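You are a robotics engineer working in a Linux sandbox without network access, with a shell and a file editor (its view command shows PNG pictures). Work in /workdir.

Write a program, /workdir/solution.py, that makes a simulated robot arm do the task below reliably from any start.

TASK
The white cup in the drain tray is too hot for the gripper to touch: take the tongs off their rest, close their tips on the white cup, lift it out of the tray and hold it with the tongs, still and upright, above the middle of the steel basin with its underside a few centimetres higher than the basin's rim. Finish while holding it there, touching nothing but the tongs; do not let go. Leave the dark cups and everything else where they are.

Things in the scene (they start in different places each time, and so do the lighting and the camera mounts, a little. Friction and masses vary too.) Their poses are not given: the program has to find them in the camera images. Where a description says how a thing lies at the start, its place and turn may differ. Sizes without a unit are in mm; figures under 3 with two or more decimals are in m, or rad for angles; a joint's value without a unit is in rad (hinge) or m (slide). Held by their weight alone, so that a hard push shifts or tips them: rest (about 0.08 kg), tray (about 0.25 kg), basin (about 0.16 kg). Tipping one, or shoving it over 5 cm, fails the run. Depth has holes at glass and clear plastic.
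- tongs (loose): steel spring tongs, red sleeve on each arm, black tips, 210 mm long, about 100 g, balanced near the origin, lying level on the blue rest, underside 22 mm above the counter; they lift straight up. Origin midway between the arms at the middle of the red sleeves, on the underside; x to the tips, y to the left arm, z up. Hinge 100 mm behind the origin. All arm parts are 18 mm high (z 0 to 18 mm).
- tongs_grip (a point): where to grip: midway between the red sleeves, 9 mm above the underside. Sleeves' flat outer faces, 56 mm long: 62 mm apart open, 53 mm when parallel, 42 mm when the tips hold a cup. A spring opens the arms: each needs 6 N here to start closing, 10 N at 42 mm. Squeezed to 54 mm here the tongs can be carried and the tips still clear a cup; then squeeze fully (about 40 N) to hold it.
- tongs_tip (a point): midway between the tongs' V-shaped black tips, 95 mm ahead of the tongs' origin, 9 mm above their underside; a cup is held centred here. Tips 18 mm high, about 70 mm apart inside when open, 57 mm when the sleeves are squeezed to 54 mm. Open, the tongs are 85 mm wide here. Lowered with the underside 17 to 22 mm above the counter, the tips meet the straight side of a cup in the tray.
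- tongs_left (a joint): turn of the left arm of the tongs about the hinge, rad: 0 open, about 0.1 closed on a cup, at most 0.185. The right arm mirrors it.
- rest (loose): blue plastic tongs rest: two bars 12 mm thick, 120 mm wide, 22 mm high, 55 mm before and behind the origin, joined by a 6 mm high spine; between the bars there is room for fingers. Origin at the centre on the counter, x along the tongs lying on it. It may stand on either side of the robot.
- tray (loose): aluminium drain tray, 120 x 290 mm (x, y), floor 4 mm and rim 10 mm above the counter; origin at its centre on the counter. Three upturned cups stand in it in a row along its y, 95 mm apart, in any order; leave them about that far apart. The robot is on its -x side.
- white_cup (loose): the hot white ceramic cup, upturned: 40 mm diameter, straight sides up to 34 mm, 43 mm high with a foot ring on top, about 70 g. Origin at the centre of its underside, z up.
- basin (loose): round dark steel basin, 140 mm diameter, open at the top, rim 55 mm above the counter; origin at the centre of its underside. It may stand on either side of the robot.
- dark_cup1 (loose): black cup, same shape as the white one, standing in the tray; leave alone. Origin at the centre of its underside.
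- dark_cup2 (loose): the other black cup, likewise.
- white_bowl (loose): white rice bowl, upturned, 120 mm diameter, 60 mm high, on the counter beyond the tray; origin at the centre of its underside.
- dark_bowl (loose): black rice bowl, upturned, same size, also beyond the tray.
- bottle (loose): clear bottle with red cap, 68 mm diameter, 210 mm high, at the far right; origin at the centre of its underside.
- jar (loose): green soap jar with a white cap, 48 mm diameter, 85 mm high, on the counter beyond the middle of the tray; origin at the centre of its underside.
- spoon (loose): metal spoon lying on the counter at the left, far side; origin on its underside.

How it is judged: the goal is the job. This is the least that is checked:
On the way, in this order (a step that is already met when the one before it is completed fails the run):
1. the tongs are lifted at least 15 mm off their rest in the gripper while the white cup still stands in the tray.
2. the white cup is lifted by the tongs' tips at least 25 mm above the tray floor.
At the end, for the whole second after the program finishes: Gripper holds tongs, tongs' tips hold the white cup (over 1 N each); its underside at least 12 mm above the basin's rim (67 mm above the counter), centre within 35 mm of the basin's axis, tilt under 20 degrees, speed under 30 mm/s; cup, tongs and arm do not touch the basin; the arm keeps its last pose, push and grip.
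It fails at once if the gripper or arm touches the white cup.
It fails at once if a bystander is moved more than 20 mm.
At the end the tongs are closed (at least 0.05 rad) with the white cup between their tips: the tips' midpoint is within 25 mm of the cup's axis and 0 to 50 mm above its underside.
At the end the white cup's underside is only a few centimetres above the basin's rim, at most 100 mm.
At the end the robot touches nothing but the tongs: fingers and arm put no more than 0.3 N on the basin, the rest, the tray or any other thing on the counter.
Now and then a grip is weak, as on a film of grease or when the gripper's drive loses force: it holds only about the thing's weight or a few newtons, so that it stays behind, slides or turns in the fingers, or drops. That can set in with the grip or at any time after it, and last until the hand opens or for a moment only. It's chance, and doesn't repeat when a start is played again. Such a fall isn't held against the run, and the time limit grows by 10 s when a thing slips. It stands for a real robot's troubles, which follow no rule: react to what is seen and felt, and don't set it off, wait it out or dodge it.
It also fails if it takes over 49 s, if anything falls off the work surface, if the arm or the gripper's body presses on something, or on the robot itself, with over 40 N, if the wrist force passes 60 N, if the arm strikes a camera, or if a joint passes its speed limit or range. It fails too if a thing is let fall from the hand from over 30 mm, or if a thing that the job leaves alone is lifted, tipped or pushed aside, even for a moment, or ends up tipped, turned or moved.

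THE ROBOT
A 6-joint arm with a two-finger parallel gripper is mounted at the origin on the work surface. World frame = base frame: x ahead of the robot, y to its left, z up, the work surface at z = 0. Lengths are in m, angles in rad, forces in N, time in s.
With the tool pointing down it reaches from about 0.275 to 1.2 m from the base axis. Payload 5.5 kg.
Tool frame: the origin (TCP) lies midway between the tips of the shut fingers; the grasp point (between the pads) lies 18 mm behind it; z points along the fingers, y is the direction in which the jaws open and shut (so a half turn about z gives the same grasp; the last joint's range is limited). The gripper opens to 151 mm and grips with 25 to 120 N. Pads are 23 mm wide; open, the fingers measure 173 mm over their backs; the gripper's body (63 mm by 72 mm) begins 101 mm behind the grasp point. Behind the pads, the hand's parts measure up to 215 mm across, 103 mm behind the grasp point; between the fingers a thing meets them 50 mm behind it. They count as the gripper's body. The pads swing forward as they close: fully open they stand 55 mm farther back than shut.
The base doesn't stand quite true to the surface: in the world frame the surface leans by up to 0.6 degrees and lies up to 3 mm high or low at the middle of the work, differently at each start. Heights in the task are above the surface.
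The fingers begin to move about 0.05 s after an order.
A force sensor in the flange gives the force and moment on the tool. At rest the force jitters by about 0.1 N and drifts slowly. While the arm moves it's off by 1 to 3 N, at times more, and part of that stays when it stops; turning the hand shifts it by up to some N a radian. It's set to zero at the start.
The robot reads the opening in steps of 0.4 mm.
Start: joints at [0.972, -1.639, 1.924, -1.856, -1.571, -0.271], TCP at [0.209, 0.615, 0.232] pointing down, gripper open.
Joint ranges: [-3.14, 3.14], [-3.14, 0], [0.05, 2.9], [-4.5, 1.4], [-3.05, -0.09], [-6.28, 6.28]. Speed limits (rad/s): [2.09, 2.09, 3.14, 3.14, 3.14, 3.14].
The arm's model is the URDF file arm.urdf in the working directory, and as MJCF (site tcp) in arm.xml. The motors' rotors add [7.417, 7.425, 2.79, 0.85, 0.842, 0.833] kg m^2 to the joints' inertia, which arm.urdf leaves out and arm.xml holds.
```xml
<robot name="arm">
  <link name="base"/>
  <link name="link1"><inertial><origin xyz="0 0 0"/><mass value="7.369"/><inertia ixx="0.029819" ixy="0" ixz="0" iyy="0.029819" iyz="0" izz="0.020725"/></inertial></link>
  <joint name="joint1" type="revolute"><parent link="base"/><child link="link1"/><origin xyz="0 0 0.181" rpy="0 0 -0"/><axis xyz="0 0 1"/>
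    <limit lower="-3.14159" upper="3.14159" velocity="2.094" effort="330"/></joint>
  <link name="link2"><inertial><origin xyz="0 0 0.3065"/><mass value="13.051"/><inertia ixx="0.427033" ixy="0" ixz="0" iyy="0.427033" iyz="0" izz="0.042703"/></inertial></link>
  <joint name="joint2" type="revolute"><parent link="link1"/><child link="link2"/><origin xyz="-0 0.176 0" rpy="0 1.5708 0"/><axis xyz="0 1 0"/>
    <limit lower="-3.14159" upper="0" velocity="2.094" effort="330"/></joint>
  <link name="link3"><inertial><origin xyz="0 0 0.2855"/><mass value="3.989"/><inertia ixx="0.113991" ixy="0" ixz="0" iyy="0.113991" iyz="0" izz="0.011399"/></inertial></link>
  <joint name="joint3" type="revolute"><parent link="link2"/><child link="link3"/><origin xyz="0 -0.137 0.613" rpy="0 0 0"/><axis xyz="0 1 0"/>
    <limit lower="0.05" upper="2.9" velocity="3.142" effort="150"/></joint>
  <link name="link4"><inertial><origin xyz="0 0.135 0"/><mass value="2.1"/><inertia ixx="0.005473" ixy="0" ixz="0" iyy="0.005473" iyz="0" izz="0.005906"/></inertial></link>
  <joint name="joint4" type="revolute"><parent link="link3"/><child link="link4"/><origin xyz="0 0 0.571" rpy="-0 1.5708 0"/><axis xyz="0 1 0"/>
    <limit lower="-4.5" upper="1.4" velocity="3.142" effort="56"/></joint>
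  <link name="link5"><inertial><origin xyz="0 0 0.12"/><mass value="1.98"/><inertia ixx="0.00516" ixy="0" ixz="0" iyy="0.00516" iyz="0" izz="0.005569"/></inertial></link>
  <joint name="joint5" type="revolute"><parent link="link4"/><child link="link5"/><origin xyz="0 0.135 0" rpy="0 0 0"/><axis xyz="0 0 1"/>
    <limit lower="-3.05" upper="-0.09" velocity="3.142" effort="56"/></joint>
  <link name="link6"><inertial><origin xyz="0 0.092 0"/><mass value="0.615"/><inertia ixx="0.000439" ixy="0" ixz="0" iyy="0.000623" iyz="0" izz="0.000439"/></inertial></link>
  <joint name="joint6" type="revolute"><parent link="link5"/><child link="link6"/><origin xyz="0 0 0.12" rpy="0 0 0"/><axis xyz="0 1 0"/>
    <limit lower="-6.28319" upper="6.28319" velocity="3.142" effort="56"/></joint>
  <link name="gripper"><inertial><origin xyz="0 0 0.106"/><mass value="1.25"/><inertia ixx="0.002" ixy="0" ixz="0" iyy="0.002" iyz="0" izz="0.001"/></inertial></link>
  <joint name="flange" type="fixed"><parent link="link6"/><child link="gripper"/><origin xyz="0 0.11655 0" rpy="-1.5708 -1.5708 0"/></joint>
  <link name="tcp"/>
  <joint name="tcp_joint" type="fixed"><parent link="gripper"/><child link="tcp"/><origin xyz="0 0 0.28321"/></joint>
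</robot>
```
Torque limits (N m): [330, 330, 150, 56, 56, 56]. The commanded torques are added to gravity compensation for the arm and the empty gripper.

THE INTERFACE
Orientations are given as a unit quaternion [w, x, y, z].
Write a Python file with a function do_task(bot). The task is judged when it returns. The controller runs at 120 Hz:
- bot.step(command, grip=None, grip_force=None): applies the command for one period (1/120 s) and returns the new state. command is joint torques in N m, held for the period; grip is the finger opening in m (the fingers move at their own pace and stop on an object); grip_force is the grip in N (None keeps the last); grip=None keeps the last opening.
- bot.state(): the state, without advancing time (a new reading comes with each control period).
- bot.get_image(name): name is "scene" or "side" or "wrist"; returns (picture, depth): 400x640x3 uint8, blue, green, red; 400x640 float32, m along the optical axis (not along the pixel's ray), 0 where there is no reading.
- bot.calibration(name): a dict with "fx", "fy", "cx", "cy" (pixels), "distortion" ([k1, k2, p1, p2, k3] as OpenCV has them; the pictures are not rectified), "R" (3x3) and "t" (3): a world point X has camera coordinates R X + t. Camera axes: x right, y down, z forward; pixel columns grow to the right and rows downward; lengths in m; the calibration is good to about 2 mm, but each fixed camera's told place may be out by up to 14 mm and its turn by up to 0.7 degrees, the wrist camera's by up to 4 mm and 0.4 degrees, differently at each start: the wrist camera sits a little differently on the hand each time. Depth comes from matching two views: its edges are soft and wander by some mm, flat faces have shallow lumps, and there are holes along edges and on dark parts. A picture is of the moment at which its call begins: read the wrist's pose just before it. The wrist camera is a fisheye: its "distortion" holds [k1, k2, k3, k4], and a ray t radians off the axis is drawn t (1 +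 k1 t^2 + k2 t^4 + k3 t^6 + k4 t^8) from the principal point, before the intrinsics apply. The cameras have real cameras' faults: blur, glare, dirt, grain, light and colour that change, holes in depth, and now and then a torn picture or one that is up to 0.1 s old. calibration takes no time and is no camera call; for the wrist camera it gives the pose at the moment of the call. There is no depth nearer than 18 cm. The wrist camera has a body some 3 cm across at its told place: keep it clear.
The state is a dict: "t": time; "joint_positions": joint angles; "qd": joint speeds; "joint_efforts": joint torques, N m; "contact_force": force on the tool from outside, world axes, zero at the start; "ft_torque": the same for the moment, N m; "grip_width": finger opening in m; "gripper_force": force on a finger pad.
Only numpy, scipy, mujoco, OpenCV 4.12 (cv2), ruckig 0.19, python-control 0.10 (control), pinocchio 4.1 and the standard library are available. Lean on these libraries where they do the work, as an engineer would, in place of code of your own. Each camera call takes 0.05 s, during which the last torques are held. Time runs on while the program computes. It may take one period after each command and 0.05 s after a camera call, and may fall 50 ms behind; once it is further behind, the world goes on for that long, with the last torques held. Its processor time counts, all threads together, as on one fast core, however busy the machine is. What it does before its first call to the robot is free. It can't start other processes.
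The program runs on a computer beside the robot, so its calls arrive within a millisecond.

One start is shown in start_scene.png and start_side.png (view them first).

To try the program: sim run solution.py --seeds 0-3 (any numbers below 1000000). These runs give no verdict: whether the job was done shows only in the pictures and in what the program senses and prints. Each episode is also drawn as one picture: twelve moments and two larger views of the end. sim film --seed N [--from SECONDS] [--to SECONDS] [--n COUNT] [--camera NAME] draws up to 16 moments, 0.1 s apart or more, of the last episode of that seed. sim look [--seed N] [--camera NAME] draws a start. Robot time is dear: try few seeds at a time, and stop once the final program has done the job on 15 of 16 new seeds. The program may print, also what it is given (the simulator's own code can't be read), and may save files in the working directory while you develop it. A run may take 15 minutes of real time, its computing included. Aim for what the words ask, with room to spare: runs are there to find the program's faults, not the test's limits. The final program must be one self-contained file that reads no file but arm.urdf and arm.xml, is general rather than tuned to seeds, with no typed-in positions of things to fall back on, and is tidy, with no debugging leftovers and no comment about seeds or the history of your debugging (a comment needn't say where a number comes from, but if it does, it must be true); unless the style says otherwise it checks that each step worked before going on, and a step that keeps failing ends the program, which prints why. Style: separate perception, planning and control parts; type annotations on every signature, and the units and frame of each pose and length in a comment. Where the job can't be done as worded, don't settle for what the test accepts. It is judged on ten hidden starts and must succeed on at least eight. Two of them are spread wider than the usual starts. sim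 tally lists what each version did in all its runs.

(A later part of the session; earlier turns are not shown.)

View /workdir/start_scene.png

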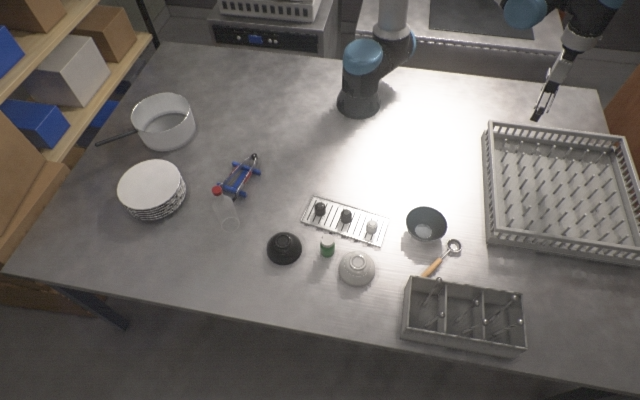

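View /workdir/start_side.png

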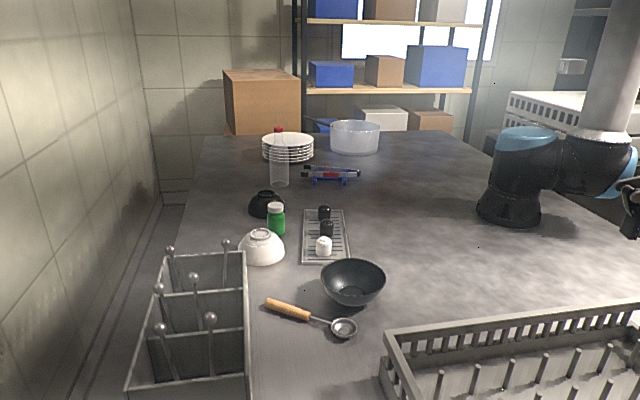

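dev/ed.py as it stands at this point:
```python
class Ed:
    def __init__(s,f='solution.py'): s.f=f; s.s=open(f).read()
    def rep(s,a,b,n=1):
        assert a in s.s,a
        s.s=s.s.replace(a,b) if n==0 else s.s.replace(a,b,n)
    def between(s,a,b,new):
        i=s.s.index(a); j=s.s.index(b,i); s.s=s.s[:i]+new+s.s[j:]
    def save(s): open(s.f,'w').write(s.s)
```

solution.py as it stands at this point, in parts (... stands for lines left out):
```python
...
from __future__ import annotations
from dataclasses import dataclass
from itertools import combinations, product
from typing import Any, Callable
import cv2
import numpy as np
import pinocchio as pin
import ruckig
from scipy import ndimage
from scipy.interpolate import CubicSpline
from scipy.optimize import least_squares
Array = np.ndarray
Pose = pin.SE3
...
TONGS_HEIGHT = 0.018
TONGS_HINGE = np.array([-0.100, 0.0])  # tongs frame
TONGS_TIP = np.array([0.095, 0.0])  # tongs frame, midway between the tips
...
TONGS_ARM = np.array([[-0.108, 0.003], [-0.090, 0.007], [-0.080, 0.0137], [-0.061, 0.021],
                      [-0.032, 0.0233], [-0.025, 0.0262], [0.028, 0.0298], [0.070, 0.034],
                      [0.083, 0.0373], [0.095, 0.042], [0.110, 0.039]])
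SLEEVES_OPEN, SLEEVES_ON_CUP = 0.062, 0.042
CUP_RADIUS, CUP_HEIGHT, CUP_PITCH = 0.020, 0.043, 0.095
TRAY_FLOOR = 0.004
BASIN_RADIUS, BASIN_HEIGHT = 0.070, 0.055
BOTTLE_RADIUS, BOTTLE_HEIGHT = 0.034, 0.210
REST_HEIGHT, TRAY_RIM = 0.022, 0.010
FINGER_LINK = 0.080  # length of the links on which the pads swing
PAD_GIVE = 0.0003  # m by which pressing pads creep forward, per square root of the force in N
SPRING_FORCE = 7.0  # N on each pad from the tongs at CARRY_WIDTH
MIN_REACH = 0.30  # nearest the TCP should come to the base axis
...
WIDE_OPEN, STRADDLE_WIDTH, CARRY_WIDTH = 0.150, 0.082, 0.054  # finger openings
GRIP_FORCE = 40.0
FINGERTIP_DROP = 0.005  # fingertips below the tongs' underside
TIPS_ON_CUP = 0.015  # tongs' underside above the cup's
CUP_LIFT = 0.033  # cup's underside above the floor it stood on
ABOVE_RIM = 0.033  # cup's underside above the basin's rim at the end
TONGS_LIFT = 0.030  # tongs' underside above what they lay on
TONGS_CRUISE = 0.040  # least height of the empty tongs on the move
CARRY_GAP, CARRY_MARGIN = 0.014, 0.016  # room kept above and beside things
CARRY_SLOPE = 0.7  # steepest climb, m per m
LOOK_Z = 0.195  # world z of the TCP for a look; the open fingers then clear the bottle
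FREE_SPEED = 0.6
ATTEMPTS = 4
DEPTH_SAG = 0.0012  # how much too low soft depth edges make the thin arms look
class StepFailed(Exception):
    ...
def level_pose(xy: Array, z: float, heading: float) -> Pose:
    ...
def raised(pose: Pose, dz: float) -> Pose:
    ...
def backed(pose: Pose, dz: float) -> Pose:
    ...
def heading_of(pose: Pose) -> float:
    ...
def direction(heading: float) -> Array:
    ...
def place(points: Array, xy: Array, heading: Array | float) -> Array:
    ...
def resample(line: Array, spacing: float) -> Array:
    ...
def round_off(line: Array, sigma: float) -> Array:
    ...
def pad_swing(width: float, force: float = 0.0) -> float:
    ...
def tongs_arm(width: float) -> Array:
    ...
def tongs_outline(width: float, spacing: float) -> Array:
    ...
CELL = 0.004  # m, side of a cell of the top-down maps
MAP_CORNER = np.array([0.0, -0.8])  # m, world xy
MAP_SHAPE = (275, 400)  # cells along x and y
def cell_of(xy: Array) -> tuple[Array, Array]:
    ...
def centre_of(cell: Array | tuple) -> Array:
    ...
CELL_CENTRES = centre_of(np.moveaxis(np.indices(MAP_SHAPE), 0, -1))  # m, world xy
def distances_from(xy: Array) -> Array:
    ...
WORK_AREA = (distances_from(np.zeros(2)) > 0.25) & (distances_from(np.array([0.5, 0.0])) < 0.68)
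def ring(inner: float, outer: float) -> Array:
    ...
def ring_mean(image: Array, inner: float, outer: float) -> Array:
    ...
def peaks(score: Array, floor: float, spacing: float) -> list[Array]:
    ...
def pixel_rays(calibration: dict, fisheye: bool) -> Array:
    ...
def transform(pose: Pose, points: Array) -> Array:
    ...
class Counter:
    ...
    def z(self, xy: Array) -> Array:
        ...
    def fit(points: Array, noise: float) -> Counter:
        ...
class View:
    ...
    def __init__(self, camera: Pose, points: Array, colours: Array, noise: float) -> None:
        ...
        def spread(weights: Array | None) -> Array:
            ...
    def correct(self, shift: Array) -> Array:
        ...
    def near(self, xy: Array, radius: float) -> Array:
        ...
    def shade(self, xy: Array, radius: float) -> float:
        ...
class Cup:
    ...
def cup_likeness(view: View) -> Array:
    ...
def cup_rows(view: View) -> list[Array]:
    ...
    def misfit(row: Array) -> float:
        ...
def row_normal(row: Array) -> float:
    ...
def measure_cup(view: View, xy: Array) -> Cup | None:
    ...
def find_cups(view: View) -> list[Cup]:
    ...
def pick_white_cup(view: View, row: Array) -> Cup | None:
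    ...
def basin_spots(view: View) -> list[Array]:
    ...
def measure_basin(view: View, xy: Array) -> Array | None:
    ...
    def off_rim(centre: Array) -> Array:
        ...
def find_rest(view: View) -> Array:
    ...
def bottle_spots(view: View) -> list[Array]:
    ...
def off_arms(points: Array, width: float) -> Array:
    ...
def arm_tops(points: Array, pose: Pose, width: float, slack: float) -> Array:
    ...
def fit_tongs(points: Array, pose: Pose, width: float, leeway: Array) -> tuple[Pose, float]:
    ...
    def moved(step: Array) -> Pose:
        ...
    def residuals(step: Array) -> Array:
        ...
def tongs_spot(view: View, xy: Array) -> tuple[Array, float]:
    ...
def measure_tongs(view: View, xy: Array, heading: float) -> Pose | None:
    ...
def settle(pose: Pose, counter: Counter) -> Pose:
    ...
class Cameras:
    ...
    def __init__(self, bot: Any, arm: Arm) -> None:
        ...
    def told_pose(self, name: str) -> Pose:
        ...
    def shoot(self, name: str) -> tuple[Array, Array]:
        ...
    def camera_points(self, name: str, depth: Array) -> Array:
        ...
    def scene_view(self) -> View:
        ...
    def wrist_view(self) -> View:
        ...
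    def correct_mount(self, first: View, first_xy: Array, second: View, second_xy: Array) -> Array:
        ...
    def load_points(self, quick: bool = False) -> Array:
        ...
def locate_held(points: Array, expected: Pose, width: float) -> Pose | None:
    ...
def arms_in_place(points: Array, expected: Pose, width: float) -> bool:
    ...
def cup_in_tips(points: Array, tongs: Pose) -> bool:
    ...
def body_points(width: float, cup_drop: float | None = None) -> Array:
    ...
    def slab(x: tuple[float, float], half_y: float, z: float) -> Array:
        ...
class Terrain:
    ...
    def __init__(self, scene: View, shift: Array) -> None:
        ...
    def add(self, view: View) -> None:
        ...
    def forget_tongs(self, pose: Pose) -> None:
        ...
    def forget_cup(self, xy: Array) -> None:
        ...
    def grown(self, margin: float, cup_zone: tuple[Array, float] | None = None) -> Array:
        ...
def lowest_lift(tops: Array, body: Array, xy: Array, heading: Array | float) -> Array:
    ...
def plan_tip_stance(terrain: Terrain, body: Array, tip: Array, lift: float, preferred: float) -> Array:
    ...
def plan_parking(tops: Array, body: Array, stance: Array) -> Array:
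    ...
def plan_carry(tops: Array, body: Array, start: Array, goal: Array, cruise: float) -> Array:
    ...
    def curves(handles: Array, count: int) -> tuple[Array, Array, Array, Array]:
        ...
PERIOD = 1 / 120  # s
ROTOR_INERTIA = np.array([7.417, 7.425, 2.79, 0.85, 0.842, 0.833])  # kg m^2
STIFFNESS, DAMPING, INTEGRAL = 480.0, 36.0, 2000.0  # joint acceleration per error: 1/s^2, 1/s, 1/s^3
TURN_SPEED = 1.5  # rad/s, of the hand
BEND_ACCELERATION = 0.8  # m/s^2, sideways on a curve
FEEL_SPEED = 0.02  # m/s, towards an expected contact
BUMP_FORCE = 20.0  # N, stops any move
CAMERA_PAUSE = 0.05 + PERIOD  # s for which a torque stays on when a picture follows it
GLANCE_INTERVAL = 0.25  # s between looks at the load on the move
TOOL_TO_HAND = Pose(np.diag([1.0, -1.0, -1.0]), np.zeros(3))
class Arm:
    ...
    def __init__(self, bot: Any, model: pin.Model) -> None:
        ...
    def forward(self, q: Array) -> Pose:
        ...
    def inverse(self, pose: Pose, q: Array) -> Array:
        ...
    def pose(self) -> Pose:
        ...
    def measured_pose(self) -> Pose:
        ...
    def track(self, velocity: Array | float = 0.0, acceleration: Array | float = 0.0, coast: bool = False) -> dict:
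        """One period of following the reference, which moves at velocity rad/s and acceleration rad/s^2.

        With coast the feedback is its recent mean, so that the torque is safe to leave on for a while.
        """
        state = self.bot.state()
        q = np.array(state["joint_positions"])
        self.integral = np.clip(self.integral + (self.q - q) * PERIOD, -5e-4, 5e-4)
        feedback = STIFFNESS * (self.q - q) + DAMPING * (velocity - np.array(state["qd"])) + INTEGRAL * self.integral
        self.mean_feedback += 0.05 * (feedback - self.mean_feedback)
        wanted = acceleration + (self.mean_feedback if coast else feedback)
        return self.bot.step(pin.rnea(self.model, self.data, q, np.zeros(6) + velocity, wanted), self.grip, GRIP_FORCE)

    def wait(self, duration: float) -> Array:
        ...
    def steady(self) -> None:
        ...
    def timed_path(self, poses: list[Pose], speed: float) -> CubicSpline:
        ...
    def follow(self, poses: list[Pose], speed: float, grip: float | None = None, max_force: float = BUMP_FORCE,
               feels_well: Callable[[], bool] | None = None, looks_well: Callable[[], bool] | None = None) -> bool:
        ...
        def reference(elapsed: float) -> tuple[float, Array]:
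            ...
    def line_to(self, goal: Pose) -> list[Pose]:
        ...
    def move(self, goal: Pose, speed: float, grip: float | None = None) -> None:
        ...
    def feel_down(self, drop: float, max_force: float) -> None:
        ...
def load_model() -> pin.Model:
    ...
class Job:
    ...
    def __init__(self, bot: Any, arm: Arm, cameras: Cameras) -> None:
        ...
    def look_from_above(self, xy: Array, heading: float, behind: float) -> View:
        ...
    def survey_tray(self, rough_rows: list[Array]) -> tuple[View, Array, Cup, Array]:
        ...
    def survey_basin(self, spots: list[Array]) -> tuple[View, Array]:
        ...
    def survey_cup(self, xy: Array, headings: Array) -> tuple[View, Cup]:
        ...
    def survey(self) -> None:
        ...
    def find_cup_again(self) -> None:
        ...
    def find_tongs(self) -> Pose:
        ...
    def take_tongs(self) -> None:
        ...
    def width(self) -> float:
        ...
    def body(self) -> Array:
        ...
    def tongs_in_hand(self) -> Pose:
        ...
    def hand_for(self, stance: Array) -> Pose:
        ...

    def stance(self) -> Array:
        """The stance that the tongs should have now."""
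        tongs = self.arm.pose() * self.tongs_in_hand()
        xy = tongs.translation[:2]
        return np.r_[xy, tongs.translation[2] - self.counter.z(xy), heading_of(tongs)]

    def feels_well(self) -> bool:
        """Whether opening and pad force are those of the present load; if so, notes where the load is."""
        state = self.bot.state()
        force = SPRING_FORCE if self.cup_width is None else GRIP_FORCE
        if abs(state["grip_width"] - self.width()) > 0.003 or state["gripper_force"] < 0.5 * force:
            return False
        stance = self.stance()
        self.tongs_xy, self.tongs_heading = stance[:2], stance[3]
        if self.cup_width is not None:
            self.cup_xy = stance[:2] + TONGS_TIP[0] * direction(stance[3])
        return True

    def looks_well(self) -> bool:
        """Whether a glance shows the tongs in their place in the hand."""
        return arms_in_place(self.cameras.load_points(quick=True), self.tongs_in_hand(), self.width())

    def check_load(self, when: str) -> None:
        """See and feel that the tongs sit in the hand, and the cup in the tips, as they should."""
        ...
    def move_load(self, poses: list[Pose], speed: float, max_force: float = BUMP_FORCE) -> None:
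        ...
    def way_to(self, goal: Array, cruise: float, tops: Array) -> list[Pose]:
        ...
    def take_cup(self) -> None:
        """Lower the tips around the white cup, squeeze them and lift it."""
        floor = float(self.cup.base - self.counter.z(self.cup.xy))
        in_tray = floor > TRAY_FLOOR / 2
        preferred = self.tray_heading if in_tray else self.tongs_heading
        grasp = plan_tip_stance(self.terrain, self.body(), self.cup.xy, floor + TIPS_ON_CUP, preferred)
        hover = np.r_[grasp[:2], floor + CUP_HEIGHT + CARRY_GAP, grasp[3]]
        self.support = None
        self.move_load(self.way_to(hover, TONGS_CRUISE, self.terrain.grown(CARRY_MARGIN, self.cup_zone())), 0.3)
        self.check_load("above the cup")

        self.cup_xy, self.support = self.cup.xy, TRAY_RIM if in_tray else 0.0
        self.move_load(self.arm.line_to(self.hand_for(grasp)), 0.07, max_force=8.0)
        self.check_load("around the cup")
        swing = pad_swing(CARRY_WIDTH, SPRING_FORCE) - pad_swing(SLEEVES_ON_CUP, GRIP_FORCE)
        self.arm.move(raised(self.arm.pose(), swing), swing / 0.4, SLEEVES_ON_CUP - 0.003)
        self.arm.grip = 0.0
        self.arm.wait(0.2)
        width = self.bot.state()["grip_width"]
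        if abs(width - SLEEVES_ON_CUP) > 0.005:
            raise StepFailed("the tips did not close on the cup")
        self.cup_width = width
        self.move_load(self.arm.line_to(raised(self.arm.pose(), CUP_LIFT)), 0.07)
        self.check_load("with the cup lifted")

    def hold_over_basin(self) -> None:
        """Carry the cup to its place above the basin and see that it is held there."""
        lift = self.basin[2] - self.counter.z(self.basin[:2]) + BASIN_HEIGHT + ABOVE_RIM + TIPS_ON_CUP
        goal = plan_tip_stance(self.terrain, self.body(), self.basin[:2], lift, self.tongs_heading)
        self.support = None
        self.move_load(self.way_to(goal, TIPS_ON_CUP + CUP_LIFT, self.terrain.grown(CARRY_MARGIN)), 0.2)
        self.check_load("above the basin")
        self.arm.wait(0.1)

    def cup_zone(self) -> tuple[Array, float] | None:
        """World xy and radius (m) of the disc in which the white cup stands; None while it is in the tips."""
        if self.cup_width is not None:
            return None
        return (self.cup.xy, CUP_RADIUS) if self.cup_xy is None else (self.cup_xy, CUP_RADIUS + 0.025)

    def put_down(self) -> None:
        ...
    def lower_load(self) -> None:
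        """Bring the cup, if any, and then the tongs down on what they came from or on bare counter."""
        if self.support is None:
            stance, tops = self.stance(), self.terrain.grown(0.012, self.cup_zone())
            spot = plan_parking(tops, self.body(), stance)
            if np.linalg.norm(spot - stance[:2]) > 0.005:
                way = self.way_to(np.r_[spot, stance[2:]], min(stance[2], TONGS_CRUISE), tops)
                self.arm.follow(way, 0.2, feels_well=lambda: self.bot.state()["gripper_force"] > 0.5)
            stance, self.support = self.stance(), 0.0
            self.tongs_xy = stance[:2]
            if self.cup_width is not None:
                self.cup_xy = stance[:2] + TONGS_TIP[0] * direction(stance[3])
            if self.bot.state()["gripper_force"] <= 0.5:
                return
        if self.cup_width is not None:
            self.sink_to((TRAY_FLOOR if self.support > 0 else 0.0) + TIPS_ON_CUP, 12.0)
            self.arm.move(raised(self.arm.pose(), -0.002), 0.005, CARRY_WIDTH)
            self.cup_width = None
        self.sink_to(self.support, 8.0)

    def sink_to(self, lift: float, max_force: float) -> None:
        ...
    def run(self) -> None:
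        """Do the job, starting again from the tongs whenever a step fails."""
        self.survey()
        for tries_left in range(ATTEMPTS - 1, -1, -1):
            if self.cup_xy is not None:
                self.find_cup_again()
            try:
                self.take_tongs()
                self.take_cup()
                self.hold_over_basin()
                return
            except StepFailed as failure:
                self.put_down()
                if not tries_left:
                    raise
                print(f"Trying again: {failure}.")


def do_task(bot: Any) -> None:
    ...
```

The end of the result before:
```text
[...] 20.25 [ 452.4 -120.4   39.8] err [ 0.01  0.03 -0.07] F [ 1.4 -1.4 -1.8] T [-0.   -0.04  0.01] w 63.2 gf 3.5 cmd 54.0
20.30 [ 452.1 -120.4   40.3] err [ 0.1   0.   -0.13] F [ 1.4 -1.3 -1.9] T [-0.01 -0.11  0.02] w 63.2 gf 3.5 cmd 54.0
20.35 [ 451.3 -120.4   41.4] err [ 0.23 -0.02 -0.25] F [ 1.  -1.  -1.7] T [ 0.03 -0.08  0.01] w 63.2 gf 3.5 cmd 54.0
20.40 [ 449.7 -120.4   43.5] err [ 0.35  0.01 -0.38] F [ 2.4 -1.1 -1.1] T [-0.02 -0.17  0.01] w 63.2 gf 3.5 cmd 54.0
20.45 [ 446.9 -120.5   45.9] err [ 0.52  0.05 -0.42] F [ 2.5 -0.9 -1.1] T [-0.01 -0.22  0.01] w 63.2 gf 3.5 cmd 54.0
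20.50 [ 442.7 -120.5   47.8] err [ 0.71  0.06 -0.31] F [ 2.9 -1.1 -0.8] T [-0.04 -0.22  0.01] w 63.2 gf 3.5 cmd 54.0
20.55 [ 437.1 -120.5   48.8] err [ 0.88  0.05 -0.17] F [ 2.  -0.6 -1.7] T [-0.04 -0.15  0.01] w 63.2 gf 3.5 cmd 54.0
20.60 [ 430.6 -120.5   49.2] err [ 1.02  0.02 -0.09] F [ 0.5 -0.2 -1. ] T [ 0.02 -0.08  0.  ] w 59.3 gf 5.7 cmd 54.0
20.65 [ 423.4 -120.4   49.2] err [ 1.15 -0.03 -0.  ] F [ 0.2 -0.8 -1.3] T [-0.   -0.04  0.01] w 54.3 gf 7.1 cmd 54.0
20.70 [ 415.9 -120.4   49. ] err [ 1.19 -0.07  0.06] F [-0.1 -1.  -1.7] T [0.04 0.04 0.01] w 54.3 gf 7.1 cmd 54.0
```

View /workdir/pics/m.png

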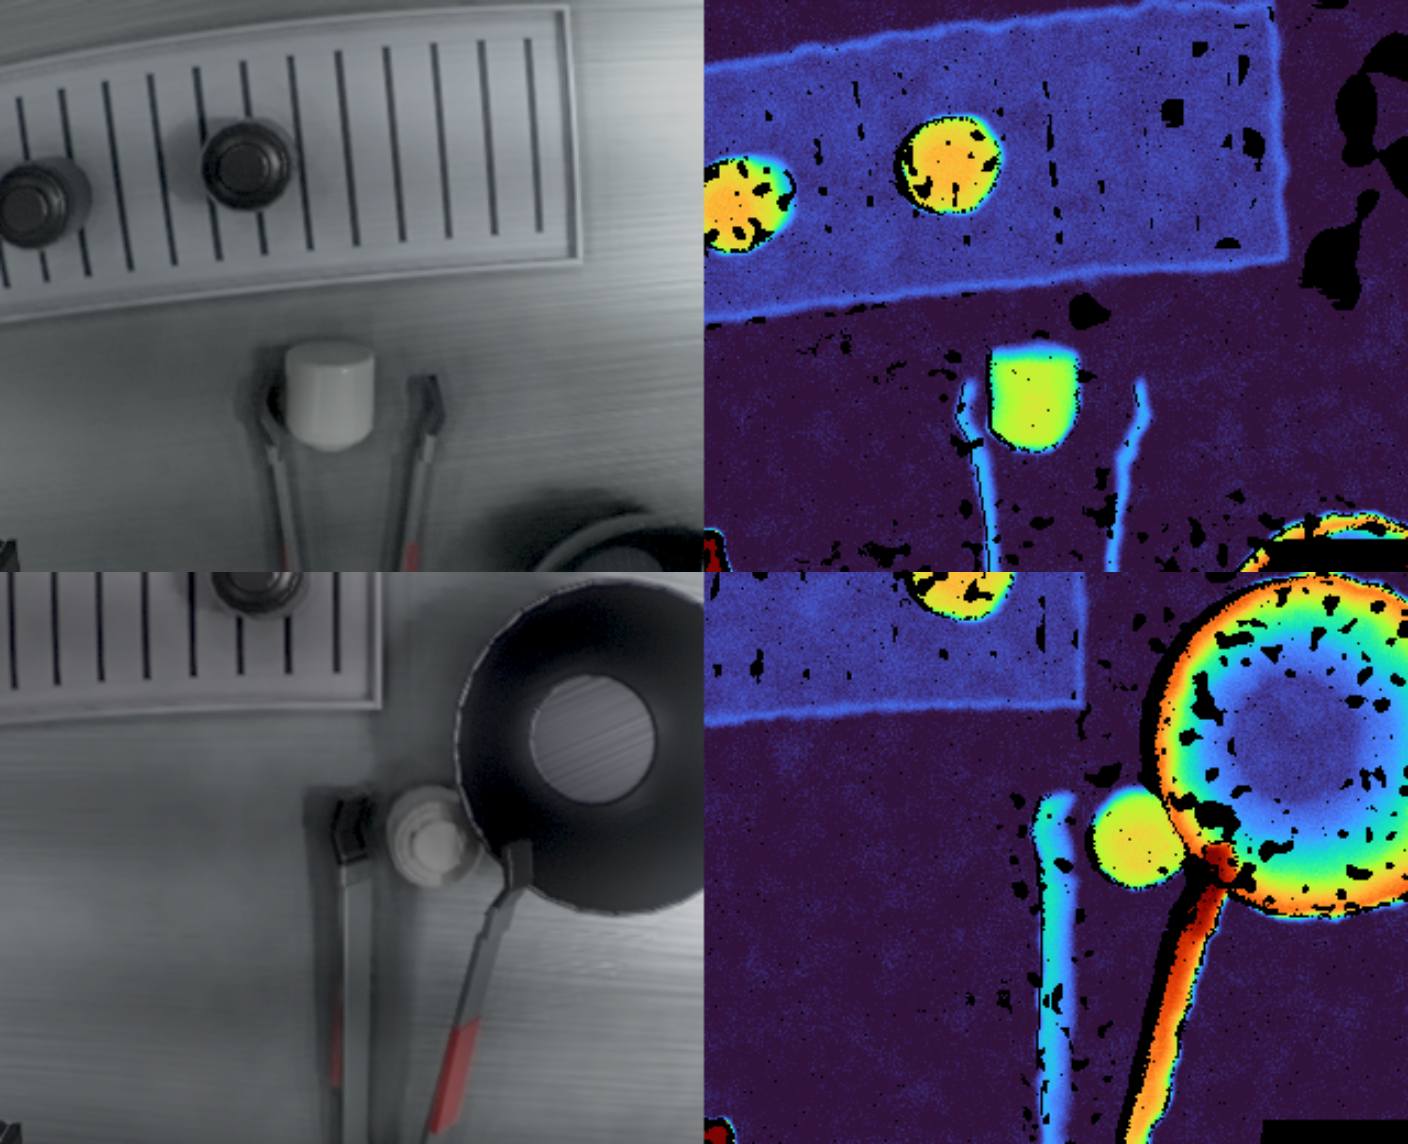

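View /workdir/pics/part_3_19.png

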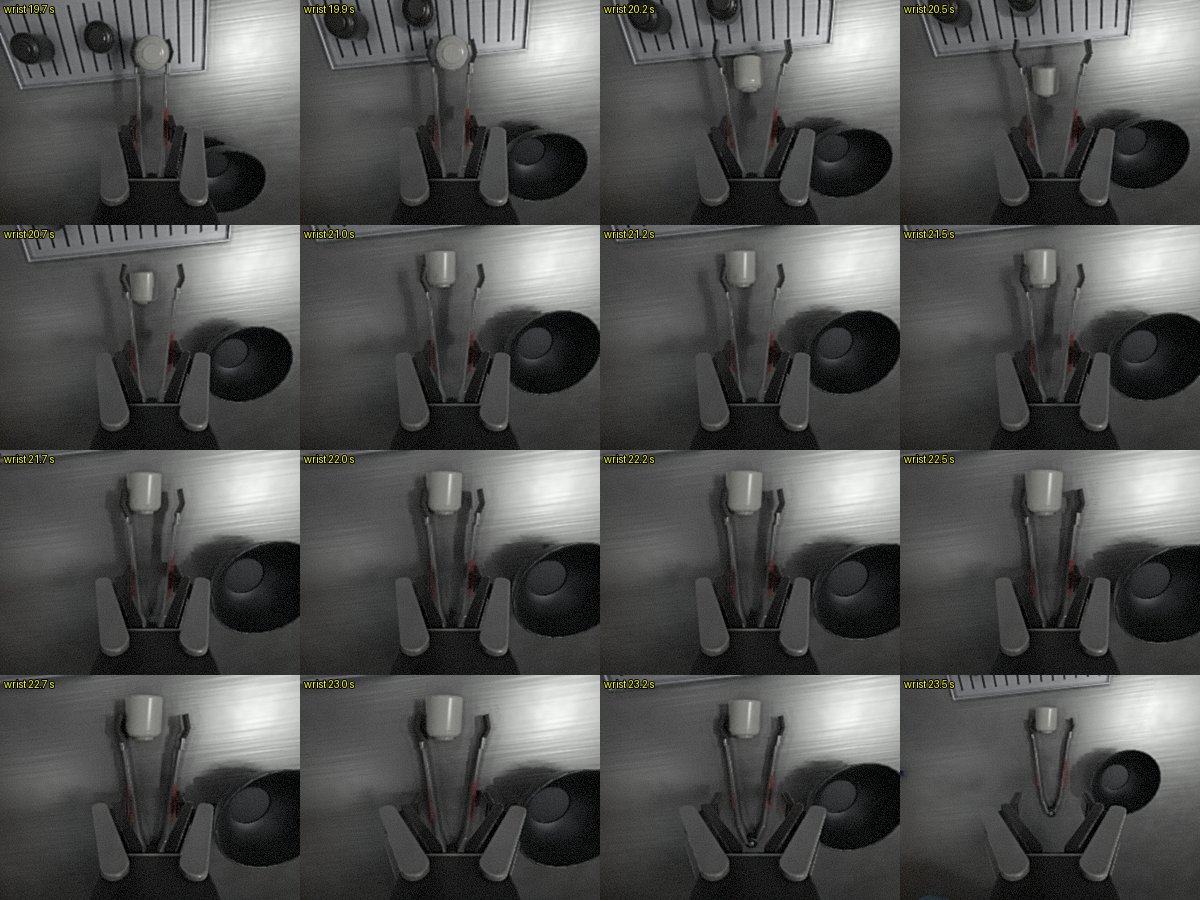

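```bash
cd /workdir; python3 - <<'EOF'
import sys; sys.path.insert(0,'dev')
from ed import Ed
e=Ed()
e.between("    def feels_well","    def looks_well",'''    def note_load(self) -> None:
        """Remember the load's present place as the place to look for it."""
        stance = self.stance()
        self.tongs_xy, self.tongs_heading = stance[:2], stance[3]
        if self.cup_width is not None:
            self.cup_xy = stance[:2] + TONGS_TIP[0] * direction(stance[3])

    def feels_anything(self) -> bool:
        """Whether the pads press on anything at all."""
        return self.bot.state()["gripper_force"] > 0.5

    def feels_well(self) -> bool:
        """Whether opening and pad force are those of the present load."""
        state = self.bot.state()
        force = SPRING_FORCE if self.cup_width is None else GRIP_FORCE
        return abs(state["grip_width"] - self.width()) < 0.003 and state["gripper_force"] > 0.5 * force

''')
e.rep("self.tray_heading if in_tray else self.tongs_heading","self.tray_heading if in_tray else self.stance()[3]")
e.rep("self.basin[:2], lift, self.tongs_heading)","self.basin[:2], lift, self.stance()[3])")
e.rep("CUP_RADIUS + 0.025)","CUP_RADIUS + 0.035)")
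e.rep('''            state = self.bot.state()
            if self.cup_width is None or abs(state["grip_width"] - self.cup_width) > 0.006:
                self.cup_width, self.arm.grip = None, CARRY_WIDTH
            if state["gripper_force"] > 0.5:
''','''            self.note_load()
            if self.cup_width is None or abs(self.bot.state()["grip_width"] - self.cup_width) > 0.006:
                self.cup_width, self.arm.grip = None, CARRY_WIDTH
            if self.feels_anything():
''')
e.between("                self.arm.follow(way, 0.2","        if self.cup_width is not None:\n            self.sink_to",'''                self.arm.follow(way, 0.2, feels_well=self.feels_anything)
            self.note_load()
            self.support = 0.0
            if not self.feels_anything():
                return
''')
e.rep('''                self.hold_over_basin()
                return
''','''                self.hold_over_basin()
                print("Holding the white cup above the basin.")
                return
''')
e.save()
EOF
sed -n 1,480p solution.py
```

```bash
cd /workdir; sed -n 481,820p solution.py
```

```bash
cd /workdir; sed -n '821,$p' solution.py; awk 'length>120' solution.py
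```

```text
"""Take the tongs, lift the hot white cup with them and hold it above the basin.

Units are m, rad, N and s throughout. Frames:
  world  the robot's base: x ahead, y left, z up.
  hand   origin at the TCP, x towards the wrist camera, z back up the hand; it is
         the tool frame turned over, so an upright hand has only a heading.
  tongs  origin on the underside between the sleeves, x to the tips, z up.
A "height" is measured from the counter, which is not quite the plane z = 0.
"""
from __future__ import annotations

from dataclasses import dataclass
from itertools import combinations, product
from typing import Any, Callable

import cv2
import numpy as np
import pinocchio as pin
import ruckig
from scipy import ndimage
from scipy.interpolate import CubicSpline
from scipy.optimize import least_squares

Array = np.ndarray
Pose = pin.SE3

# ------------------------------------------------------------ known shapes (m)

TONGS_HEIGHT = 0.018
TONGS_HINGE = np.array([-0.100, 0.0])  # tongs frame
TONGS_TIP = np.array([0.095, 0.0])  # tongs frame, midway between the tips
# Centre line of the open left arm's upper edge, with hinge and sleeve, in the tongs frame.
TONGS_ARM = np.array([[-0.108, 0.003], [-0.090, 0.007], [-0.080, 0.0137], [-0.061, 0.021],
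                      [-0.032, 0.0233], [-0.025, 0.0262], [0.028, 0.0298], [0.070, 0.034],
                      [0.083, 0.0373], [0.095, 0.042], [0.110, 0.039]])
SLEEVES_OPEN, SLEEVES_ON_CUP = 0.062, 0.042
CUP_RADIUS, CUP_HEIGHT, CUP_PITCH = 0.020, 0.043, 0.095
TRAY_FLOOR = 0.004
BASIN_RADIUS, BASIN_HEIGHT = 0.070, 0.055
BOTTLE_RADIUS, BOTTLE_HEIGHT = 0.034, 0.210
REST_HEIGHT, TRAY_RIM = 0.022, 0.010
FINGER_LINK = 0.080  # length of the links on which the pads swing
PAD_GIVE = 0.0003  # m by which pressing pads creep forward, per square root of the force in N
SPRING_FORCE = 7.0  # N on each pad from the tongs at CARRY_WIDTH
MIN_REACH = 0.30  # nearest the TCP should come to the base axis

# ------------------------------------------------------------ choices (m, N, m/s)

WIDE_OPEN, STRADDLE_WIDTH, CARRY_WIDTH = 0.150, 0.082, 0.054  # finger openings
GRIP_FORCE = 40.0
FINGERTIP_DROP = 0.005  # fingertips below the tongs' underside
TIPS_ON_CUP = 0.015  # tongs' underside above the cup's
CUP_LIFT = 0.033  # cup's underside above the floor it stood on
ABOVE_RIM = 0.033  # cup's underside above the basin's rim at the end
TONGS_LIFT = 0.030  # tongs' underside above what they lay on
TONGS_CRUISE = 0.040  # least height of the empty tongs on the move
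CARRY_GAP, CARRY_MARGIN = 0.014, 0.016  # room kept above and beside things
CARRY_SLOPE = 0.7  # steepest climb, m per m
LOOK_Z = 0.195  # world z of the TCP for a look; the open fingers then clear the bottle
FREE_SPEED = 0.6
ATTEMPTS = 4
DEPTH_SAG = 0.0012  # how much too low soft depth edges make the thin arms look


class StepFailed(Exception):
    """A step did not work; the message says why."""


def level_pose(xy: Array, z: float, heading: float) -> Pose:
    """An upright pose at (xy, z) m, turned by heading rad about z."""
    return Pose(pin.rpy.rpyToMatrix(0.0, 0.0, float(heading)), np.array([xy[0], xy[1], z], float))


def raised(pose: Pose, dz: float) -> Pose:
    """The pose shifted by dz m along the z axis of the frame it is given in."""
    return Pose(pose.rotation, pose.translation + [0.0, 0.0, dz])


def backed(pose: Pose, dz: float) -> Pose:
    """The pose shifted by dz m along its own z axis."""
    return pose * Pose(np.eye(3), np.array([0.0, 0.0, dz]))


def heading_of(pose: Pose) -> float:
    """Direction of the pose's x axis about z, rad."""
    return float(np.arctan2(pose.rotation[1, 0], pose.rotation[0, 0]))


def direction(heading: float) -> Array:
    """Unit xy vector of a heading in rad."""
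    return np.array([np.cos(heading), np.sin(heading)])


def place(points: Array, xy: Array, heading: Array | float) -> Array:
    """World xy (..., n, 2) of a body's points (n, 2+) at origins xy (..., 2) and headings; m, rad."""
    cos, sin = np.cos(heading)[..., None], np.sin(heading)[..., None]
    x, y = points[:, 0], points[:, 1]
    return np.stack([xy[..., :1] + cos * x - sin * y, xy[..., 1:] + sin * x + cos * y], -1)


def resample(line: Array, spacing: float) -> Array:
    """Evenly spaced points, at most spacing apart, along a polyline; same units and frame."""
    along = np.r_[0.0, np.cumsum(np.linalg.norm(np.diff(line, axis=0), axis=1))]
    marks = np.linspace(0.0, along[-1], int(along[-1] / spacing) + 2)
    return np.column_stack([np.interp(marks, along, column) for column in line.T])


def round_off(line: Array, sigma: float) -> Array:
    """A polyline smoothed over sigma of its points, with its ends kept; same units and frame."""
    extra = int(4 * sigma) + 2
    mirrored = np.pad(line, ((extra, extra), (0, 0)), "reflect", reflect_type="odd")
    return ndimage.gaussian_filter1d(mirrored, sigma, axis=0)[extra:-extra]


def pad_swing(width: float, force: float = 0.0) -> float:
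    """How far (m) the fingertips stand behind the TCP at an opening of width m, pressing with force N."""
    return FINGER_LINK - float(np.sqrt(FINGER_LINK ** 2 - (width / 2) ** 2) + PAD_GIVE * np.sqrt(force))


def tongs_arm(width: float) -> Array:
    """Centre line of the left arm (m, tongs frame) with the sleeves squeezed to width m."""
    closure = max(SLEEVES_OPEN - width, 0.0) / (2 * -TONGS_HINGE[0])
    return place(TONGS_ARM - TONGS_HINGE, TONGS_HINGE, -closure)


def tongs_outline(width: float, spacing: float) -> Array:
    """Points spacing m apart along both arms (m, tongs frame) at a sleeve width of width m."""
    left = resample(tongs_arm(width), spacing)
    return np.vstack([left, left * [1, -1]])


# ------------------------------------------------------------------ perception

CELL = 0.004  # m, side of a cell of the top-down maps
MAP_CORNER = np.array([0.0, -0.8])  # m, world xy
MAP_SHAPE = (275, 400)  # cells along x and y


def cell_of(xy: Array) -> tuple[Array, Array]:
    """Map indices of world points (..., 2) in m, clamped to the map."""
    index = ((xy - MAP_CORNER) / CELL).astype(np.int32)
    return np.clip(index[..., 0], 0, MAP_SHAPE[0] - 1), np.clip(index[..., 1], 0, MAP_SHAPE[1] - 1)


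def centre_of(cell: Array | tuple) -> Array:
    """World xy (m) of the middle of a map cell."""
    return MAP_CORNER + (np.asarray(cell) + 0.5) * CELL


CELL_CENTRES = centre_of(np.moveaxis(np.indices(MAP_SHAPE), 0, -1))  # m, world xy


def distances_from(xy: Array) -> Array:
    """Map of the distances (m) from a world point in m."""
    return np.hypot(CELL_CENTRES[..., 0] - xy[0], CELL_CENTRES[..., 1] - xy[1])


# The cells ahead of the robot that are clear of its base and that it can look at from above.
WORK_AREA = (distances_from(np.zeros(2)) > 0.25) & (distances_from(np.array([0.5, 0.0])) < 0.68)


def ring(inner: float, outer: float) -> Array:
    """Filter kernel of the cells between two radii in m."""
    offsets = np.arange(-int(outer / CELL), int(outer / CELL) + 1) * CELL
    radius = np.hypot(*np.meshgrid(offsets, offsets))
    return ((radius >= inner) & (radius <= outer)).astype(np.uint8)


def ring_mean(image: Array, inner: float, outer: float) -> Array:
    """For each map cell, the mean of the map between two radii in m around it."""
    kernel = ring(inner, outer).astype(np.float32)
    return cv2.filter2D(image, -1, kernel / kernel.sum())


def peaks(score: Array, floor: float, spacing: float) -> list[Array]:
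    """World xy (m) of a map's maxima in the work area, above floor and about spacing m apart, best first."""
    size = 2 * int(spacing / CELL) + 1
    cells = np.argwhere(WORK_AREA & (score > floor) & (score == cv2.dilate(score, np.ones((size, size), np.uint8))))
    return [centre_of(cell) for cell in sorted(cells, key=lambda cell: -score[tuple(cell)])]


def pixel_rays(calibration: dict, fisheye: bool) -> Array:
    """Each pixel's point at 1 m depth, camera frame, as (400, 640, 3)."""
    matrix = np.array([[calibration["fx"], 0, calibration["cx"]],
                       [0, calibration["fy"], calibration["cy"]], [0, 0, 1.0]])
    pixels = np.stack(np.meshgrid(np.arange(640.0), np.arange(400.0)), -1).reshape(-1, 1, 2)
    undistort = cv2.fisheye.undistortPoints if fisheye else cv2.undistortPoints
    flat = undistort(pixels, matrix, np.asarray(calibration["distortion"], float))
    return np.dstack([flat.reshape(400, 640, 2), np.ones((400, 640))]).astype(np.float32)


def transform(pose: Pose, points: Array) -> Array:
    """Points (n, 3) in m taken from the pose's own frame to the frame it is given in."""
    return points @ pose.rotation.T.astype(points.dtype) + pose.translation.astype(points.dtype)


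@dataclass
class Counter:
    """The counter as the world plane z = a x + b y + c, in m."""
    coefficients: Array

    def z(self, xy: Array) -> Array:
        """World z (m) of the counter at world xy (..., 2) in m."""
        return xy @ self.coefficients[:2] + self.coefficients[2]

    @staticmethod
    def fit(points: Array, noise: float) -> Counter:
        """The lowest large plane among world points (m) with a depth noise of noise m."""
        points = points[np.abs(points[:, 2]) < 0.05].astype(float)
        if len(points) < 300:
            raise StepFailed("the camera does not see the counter")
        design = np.column_stack([points[:, :2], np.ones(len(points))])
        plane = np.array([0.0, 0.0, np.percentile(points[:, 2], 30)])
        bands = [(-20, 4)] * 2 + [(-10, 2)] * 3 + [(-5, 1)] * 4 + [(-2, 2)] * 2
        for low, high in bands:
            error = (points[:, 2] - design @ plane) / noise
            keep = (error > low) & (error < high)
            plane = np.linalg.lstsq(design[keep], points[keep, 2], rcond=None)[0]
        return Counter(plane)


class View:
    """What a camera saw, as world points (m) and as top-down maps of height (m) and colour."""

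    def __init__(self, camera: Pose, points: Array, colours: Array, noise: float) -> None:
        """camera is its world pose, points are in its own frame and noise is the depth noise; all in m."""
        self.camera = camera
        points = transform(camera, points)
        far_corner = centre_of(MAP_SHAPE) - CELL
        x, y, z = points.T
        keep = (x > MAP_CORNER[0]) & (x < far_corner[0]) & (y > MAP_CORNER[1]) & (y < far_corner[1]) & (z > -0.05)
        self.points, self.colours = points[keep], colours[keep]
        self.counter = Counter.fit(self.points[::23], noise)
        self.heights = self.points[:, 2] - self.counter.z(self.points[:, :2])
        cells = np.ravel_multi_index(cell_of(self.points[:, :2]), MAP_SHAPE)

        def spread(weights: Array | None) -> Array:
            total = np.bincount(cells, weights, MAP_SHAPE[0] * MAP_SHAPE[1])
            return cv2.GaussianBlur(total.reshape(MAP_SHAPE).astype(np.float32), (0, 0), 0.7)

        count = spread(None)
        self.seen = count > 0.05
        count += 1e-6
        self.height_map = spread(self.heights) / count
        self.colour_map = np.dstack([spread(channel) / count for channel in self.colours.T])

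    def correct(self, shift: Array) -> Array:
        """Move the points to suit a shift (m, camera frame) of the camera; returns their move (m, world xy)."""
        move = (self.camera.rotation @ shift)[:2]
        self.points[:, :2] += move.astype(np.float32)
        return move

    def near(self, xy: Array, radius: float) -> Array:
        """Indices of the points within radius m of a world xy in m."""
        offset = self.points[:, :2] - xy.astype(np.float32)
        return np.flatnonzero(offset[:, 0] ** 2 + offset[:, 1] ** 2 < radius ** 2)

    def shade(self, xy: Array, radius: float) -> float:
        """Median grey level within radius m of a world xy in m."""
        near = self.near(xy, radius)
        return float(np.median(self.colours[near])) if len(near) else 0.0


@dataclass
class Cup:
    """An upright cup."""
    xy: Array  # m, world
    base: float  # m, world z of its underside


def cup_likeness(view: View) -> Array:
    """Map of how far (m) a lone bump of about a cup's size stands out of its surroundings."""
    height = np.clip(view.height_map, 0.0, 0.12)
    top = ring_mean(height, 0.0, 0.012)
    around = np.sqrt(np.abs(ring_mean(height ** 2, 0.032, 0.046)))
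    return np.where(top < CUP_HEIGHT + 0.012, top - around, 0)


def cup_rows(view: View) -> list[Array]:
    """Threes of bumps that stand like the cups in the tray, as world xy (m) in order of y; likeliest first."""
    likeness = cup_likeness(view)

    def misfit(row: Array) -> float:
        span = row[2] - row[0]
        return (abs(np.linalg.norm(span) - 2 * CUP_PITCH) + np.linalg.norm(row[1] - (row[0] + row[2]) / 2)
                + 0.1 * abs(span[0]) + 4 * np.maximum(0.033 - likeness[cell_of(row)], 0).sum())

    spots = sorted(peaks(likeness, 0.018, 0.02)[:12], key=lambda spot: spot[1])
    return sorted((row for row in map(np.array, combinations(spots, 3)) if misfit(row) < 0.16), key=misfit)


def row_normal(row: Array) -> float:
    """Heading (rad), away from the robot, that is square to a row of cups (m, world xy)."""
    span = row[2] - row[0]
    return float(np.arctan2(-span[0], span[1]))


def measure_cup(view: View, xy: Array) -> Cup | None:
    """The upright cup within about 10 mm of xy (m, world), from the outline of its top; None if there is none."""
    near = view.near(xy, 2.5 * CUP_RADIUS)
    points, heights = view.points[near, :2], view.heights[near]
    for radius in (0.030, 0.024, 0.022, 0.021, 0.021):
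        distance = np.linalg.norm(points - xy, axis=1)
        if np.count_nonzero(distance < 0.012) < 60:
            return None
        top = np.percentile(heights[distance < 0.012], 75)
        crown = (distance < radius) & (np.abs(heights - top) < 0.007)
        moments = cv2.moments(cv2.convexHull(1000 * points[crown])) if crown.sum() > 60 else {"m00": 0}
        if moments["m00"] < 1:
            return None
        xy = np.array([moments["m10"], moments["m01"]]) / moments["m00"] / 1000
    floor = top - CUP_HEIGHT
    wide_enough = np.sqrt(moments["m00"] / np.pi) / 1000 > 0.75 * CUP_RADIUS
    around = heights[(distance > CUP_RADIUS + 0.002) & (distance < CUP_RADIUS + 0.010)]
    stands_free = np.count_nonzero(around > top - 0.012) < 0.3 * len(around)
    if not (-0.002 < floor < TRAY_FLOOR + 0.004 and wide_enough and stands_free):
        return None
    return Cup(xy, float(view.counter.z(xy)) + (TRAY_FLOOR if floor > TRAY_FLOOR / 2 else 0.0))


def find_cups(view: View) -> list[Cup]:
    """All the upright cups in a wrist view, even those that stand close by other things."""
    cup_high = (np.abs(view.height_map - CUP_HEIGHT) < 0.007).astype(np.float32)
    score = ring_mean(cup_high, 0.0, CUP_RADIUS - 0.003) - ring_mean(cup_high, CUP_RADIUS + 0.002, CUP_RADIUS + 0.010)
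    return [cup for spot in peaks(score, 0.45, 0.02)[:8] if (cup := measure_cup(view, spot))]


def pick_white_cup(view: View, row: Array) -> Cup | None:
    """The one cup of a row (m, world xy) that is much brighter than the others; None if that is unclear."""
    shades = [view.shade(spot, 0.7 * CUP_RADIUS) for spot in row]
    second, first = np.argsort(shades)[1:]
    return measure_cup(view, row[first]) if shades[first] > 1.3 * shades[second] else None


def basin_spots(view: View) -> list[Array]:
    """World xy (m) of the dark, hollow, round things of the basin's size, likeliest first."""
    height = np.clip(view.height_map, 0.0, 0.12)
    hollow = (ring_mean(np.minimum(height, 0.04), 0.050, 0.068)
              - ring_mean(height, 0.0, 0.025) - 0.5 * ring_mean(height, 0.080, 0.090))
    grey = view.colour_map.mean(axis=2)
    shade = np.log(np.where(view.seen, grey, np.median(grey[view.seen])) + 5)
    dark = ring_mean(shade, 0.080, 0.090) - ring_mean(shade, 0.0, 0.065)
    return peaks(np.maximum(hollow, 0) * np.maximum(dark, 0), 0.0005, 0.06)[:3]


def measure_basin(view: View, xy: Array) -> Array | None:
    """World xy (m) of the middle of the basin's rim near xy; None if no such rim is there."""
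    near = view.near(xy, BASIN_RADIUS + 0.05)
    rim = view.points[near[np.abs(view.heights[near] - BASIN_HEIGHT + 0.002) < 0.007], :2].astype(float)
    if len(rim) < 100:
        return None

    def off_rim(centre: Array) -> Array:
        return np.linalg.norm(rim - centre, axis=1) - (BASIN_RADIUS - 0.003)

    for scale in (0.015, 0.003):
        xy = least_squares(off_rim, xy, loss="cauchy", f_scale=scale).x
    spokes = rim[np.abs(off_rim(xy)) < 0.005] - xy
    sectors = np.histogram(np.arctan2(spokes[:, 1], spokes[:, 0]), 12, (-np.pi, np.pi))[0]
    return xy if np.count_nonzero(sectors > 3) >= 8 else None


def find_rest(view: View) -> Array:
    """World xy (m) of the low blue thing on the counter."""
    blue, green, red = np.moveaxis(view.colour_map, -1, 0)
    blueness = (blue - np.maximum(green, red)) / ((blue + green + red) / 3 + 20)
    blueness = np.maximum(blueness - np.median(blueness[view.seen]) - 0.09, 0)
    low = view.seen & (cv2.dilate(view.height_map, ring(0.0, 0.02)) < 0.06)
    spots = peaks(ring_mean(blueness * low, 0.0, 0.075), 0.0005, 0.07)
    if not spots:
        raise StepFailed("the tongs' rest is not in sight")
    return spots[0]


def bottle_spots(view: View) -> list[Array]:
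    """World xy (m) of whatever may be the clear bottle, which shows in depth only by its cap."""
    caps = view.points[np.abs(view.heights - BOTTLE_HEIGHT + 0.005) < 0.015, :2]
    count = np.zeros(MAP_SHAPE, np.float32)
    np.add.at(count, cell_of(caps), 1.0)
    count = cv2.GaussianBlur(count, (0, 0), 0.010 / CELL)
    return peaks(count, 0.3, 0.04)


def off_arms(points: Array, width: float) -> Array:
    """Distance (m) in plan of points (m, tongs frame) from the nearer arm at a sleeve width of width m."""
    arm = tongs_arm(width)
    x = points[:, 0] - arm[:-1, :1]
    y = np.abs(points[:, 1]) - arm[:-1, 1:]
    dx, dy = np.diff(arm, axis=0).T[..., None]
    share = np.clip((x * dx + y * dy) / (dx * dx + dy * dy), 0, 1)
    return np.hypot(x - share * dx, y - share * dy).min(axis=0)


def arm_tops(points: Array, pose: Pose, width: float, slack: float) -> Array:
    """Those points within slack m of the upper edges of tongs at pose, both in one frame, in m."""
    local = transform(pose.inverse(), points)
    level = np.flatnonzero((np.abs(local[:, 2] - TONGS_HEIGHT) < slack)
                           & (np.abs(local[:, 1]) < 0.06) & (np.abs(local[:, 0]) < 0.13))
    return points[level[off_arms(local[level], width) < slack + 0.002]]


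def fit_tongs(points: Array, pose: Pose, width: float, leeway: Array) -> tuple[Pose, float]:
    """Refine the tongs' pose against points in the same frame (m).

    leeway is how far off the given pose may be in x, y, z (m), roll, pitch and yaw (rad).
    Also returns the share of the arms' length that the points bear out.
    """
    def moved(step: Array) -> Pose:
        return pose * Pose(pin.exp3(step[3:]), step[:3])

    def residuals(step: Array) -> Array:
        local = transform(moved(step).inverse(), tops)
        return np.r_[off_arms(local, width) / 0.003, (local[:, 2] - TONGS_HEIGHT) / 0.0015, step / leeway]

    step = np.zeros(6)
    for slack in (0.008, 0.004):
        tops = arm_tops(points, moved(step), width, slack).astype(float)
        if len(tops) < 30:
            return pose, 0.0
        tops = tops[::len(tops) // 500 + 1]
        step = least_squares(residuals, step, loss="soft_l1", f_scale=0.5, x_scale=leeway, max_nfev=15).x
    local = transform(moved(step).inverse(), arm_tops(points, moved(step), width, 0.003))
    filled = np.histogram2d(local[:, 0], local[:, 1], (20, 2), ((-0.09, 0.11), (-0.06, 0.06)))[0] >= 3
    return moved(step), float(filled.mean())


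def tongs_spot(view: View, xy: Array) -> tuple[Array, float]:
    """World xy (m) and heading (rad) at which the open tongs best match the ridges around xy."""
    half, reach = 32, 36  # cells: half the template, and how far from xy to search
    height = np.clip(view.height_map, 0.0, 0.08)
    ridges = np.minimum(cv2.morphologyEx(height, cv2.MORPH_TOPHAT, ring(0.0, 0.012)), 0.015)
    row, column = cell_of(xy)
    size = 2 * (half + reach) + 1
    window = np.pad(ridges, half + reach)[row:row + size, column:column + size]
    outline = tongs_outline(SLEEVES_OPEN, 0.002)
    best = (-np.inf, xy, 0.0)
    for heading in np.radians(np.arange(-180, 180, 4)):
        cells = np.rint(place(outline, np.zeros(2), heading) / CELL).astype(int) + half
        template = np.zeros((2 * half + 1,) * 2, np.float32)
        np.add.at(template, tuple(cells.T), 1.0)
        template = cv2.GaussianBlur(template, (0, 0), 0.8) - cv2.GaussianBlur(template, (0, 0), 3.0)
        _, score, _, (j, i) = cv2.minMaxLoc(cv2.matchTemplate(window, template, cv2.TM_CCORR))
        if score > best[0]:
            best = (score, centre_of((row + i - reach, column + j - reach)), heading)
    return best[1:]


def measure_tongs(view: View, xy: Array, heading: float) -> Pose | None:
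    """World pose (m) of the open tongs lying at about xy (m, world) and heading rad; None if they don't."""
    flat = level_pose(xy, float(view.counter.z(xy)), heading)
    points = view.points[view.near(xy, 0.135)]
    local = transform(flat.inverse(), points)
    local = local[(off_arms(local, SLEEVES_OPEN) < 0.004) & (local[:, 2] > 0.010)]
    if len(local) < 100:
        return None
    local = local[::len(local) // 500 + 1].astype(float)
    z, pitch, roll = least_squares(
        lambda p: p[0] - p[1] * local[:, 0] + p[2] * local[:, 1] - local[:, 2],
        [np.median(local[:, 2]), 0.0, 0.0], loss="cauchy", f_scale=0.002).x
    guess = flat * Pose(pin.rpy.rpyToMatrix(roll, pitch, 0.0), np.array([0.0, 0.0, z - TONGS_HEIGHT]))
    pose, support = fit_tongs(points, guess, SLEEVES_OPEN, np.array([0.01, 0.01, 0.01, 0.1, 0.1, 0.1]))
    return settle(pose, view.counter) if support >= 0.65 else None


def settle(pose: Pose, counter: Counter) -> Pose:
    """Rid a world pose (m) of the tongs of the slight tilt and sag that soft depth edges give it."""
    xy = pose.translation[:2]
    roll, pitch, heading = pin.rpy.matrixToRpy(pose.rotation)
    height = pose.translation[2] + DEPTH_SAG - counter.z(xy)
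    roll = 0.0 if abs(roll) < 0.09 else roll
    if roll == 0.0 and abs(pitch) < 0.035:
        pitch = -float(direction(heading) @ counter.coefficients[:2])
        height = next((known for known in (0.0, REST_HEIGHT) if abs(height - known) < 0.003), height)
    return Pose(pin.rpy.rpyToMatrix(roll, pitch, heading), np.r_[xy, counter.z(xy) + height])


class Cameras:
    """Takes the pictures and turns them into points."""

    def __init__(self, bot: Any, arm: Arm) -> None:
```

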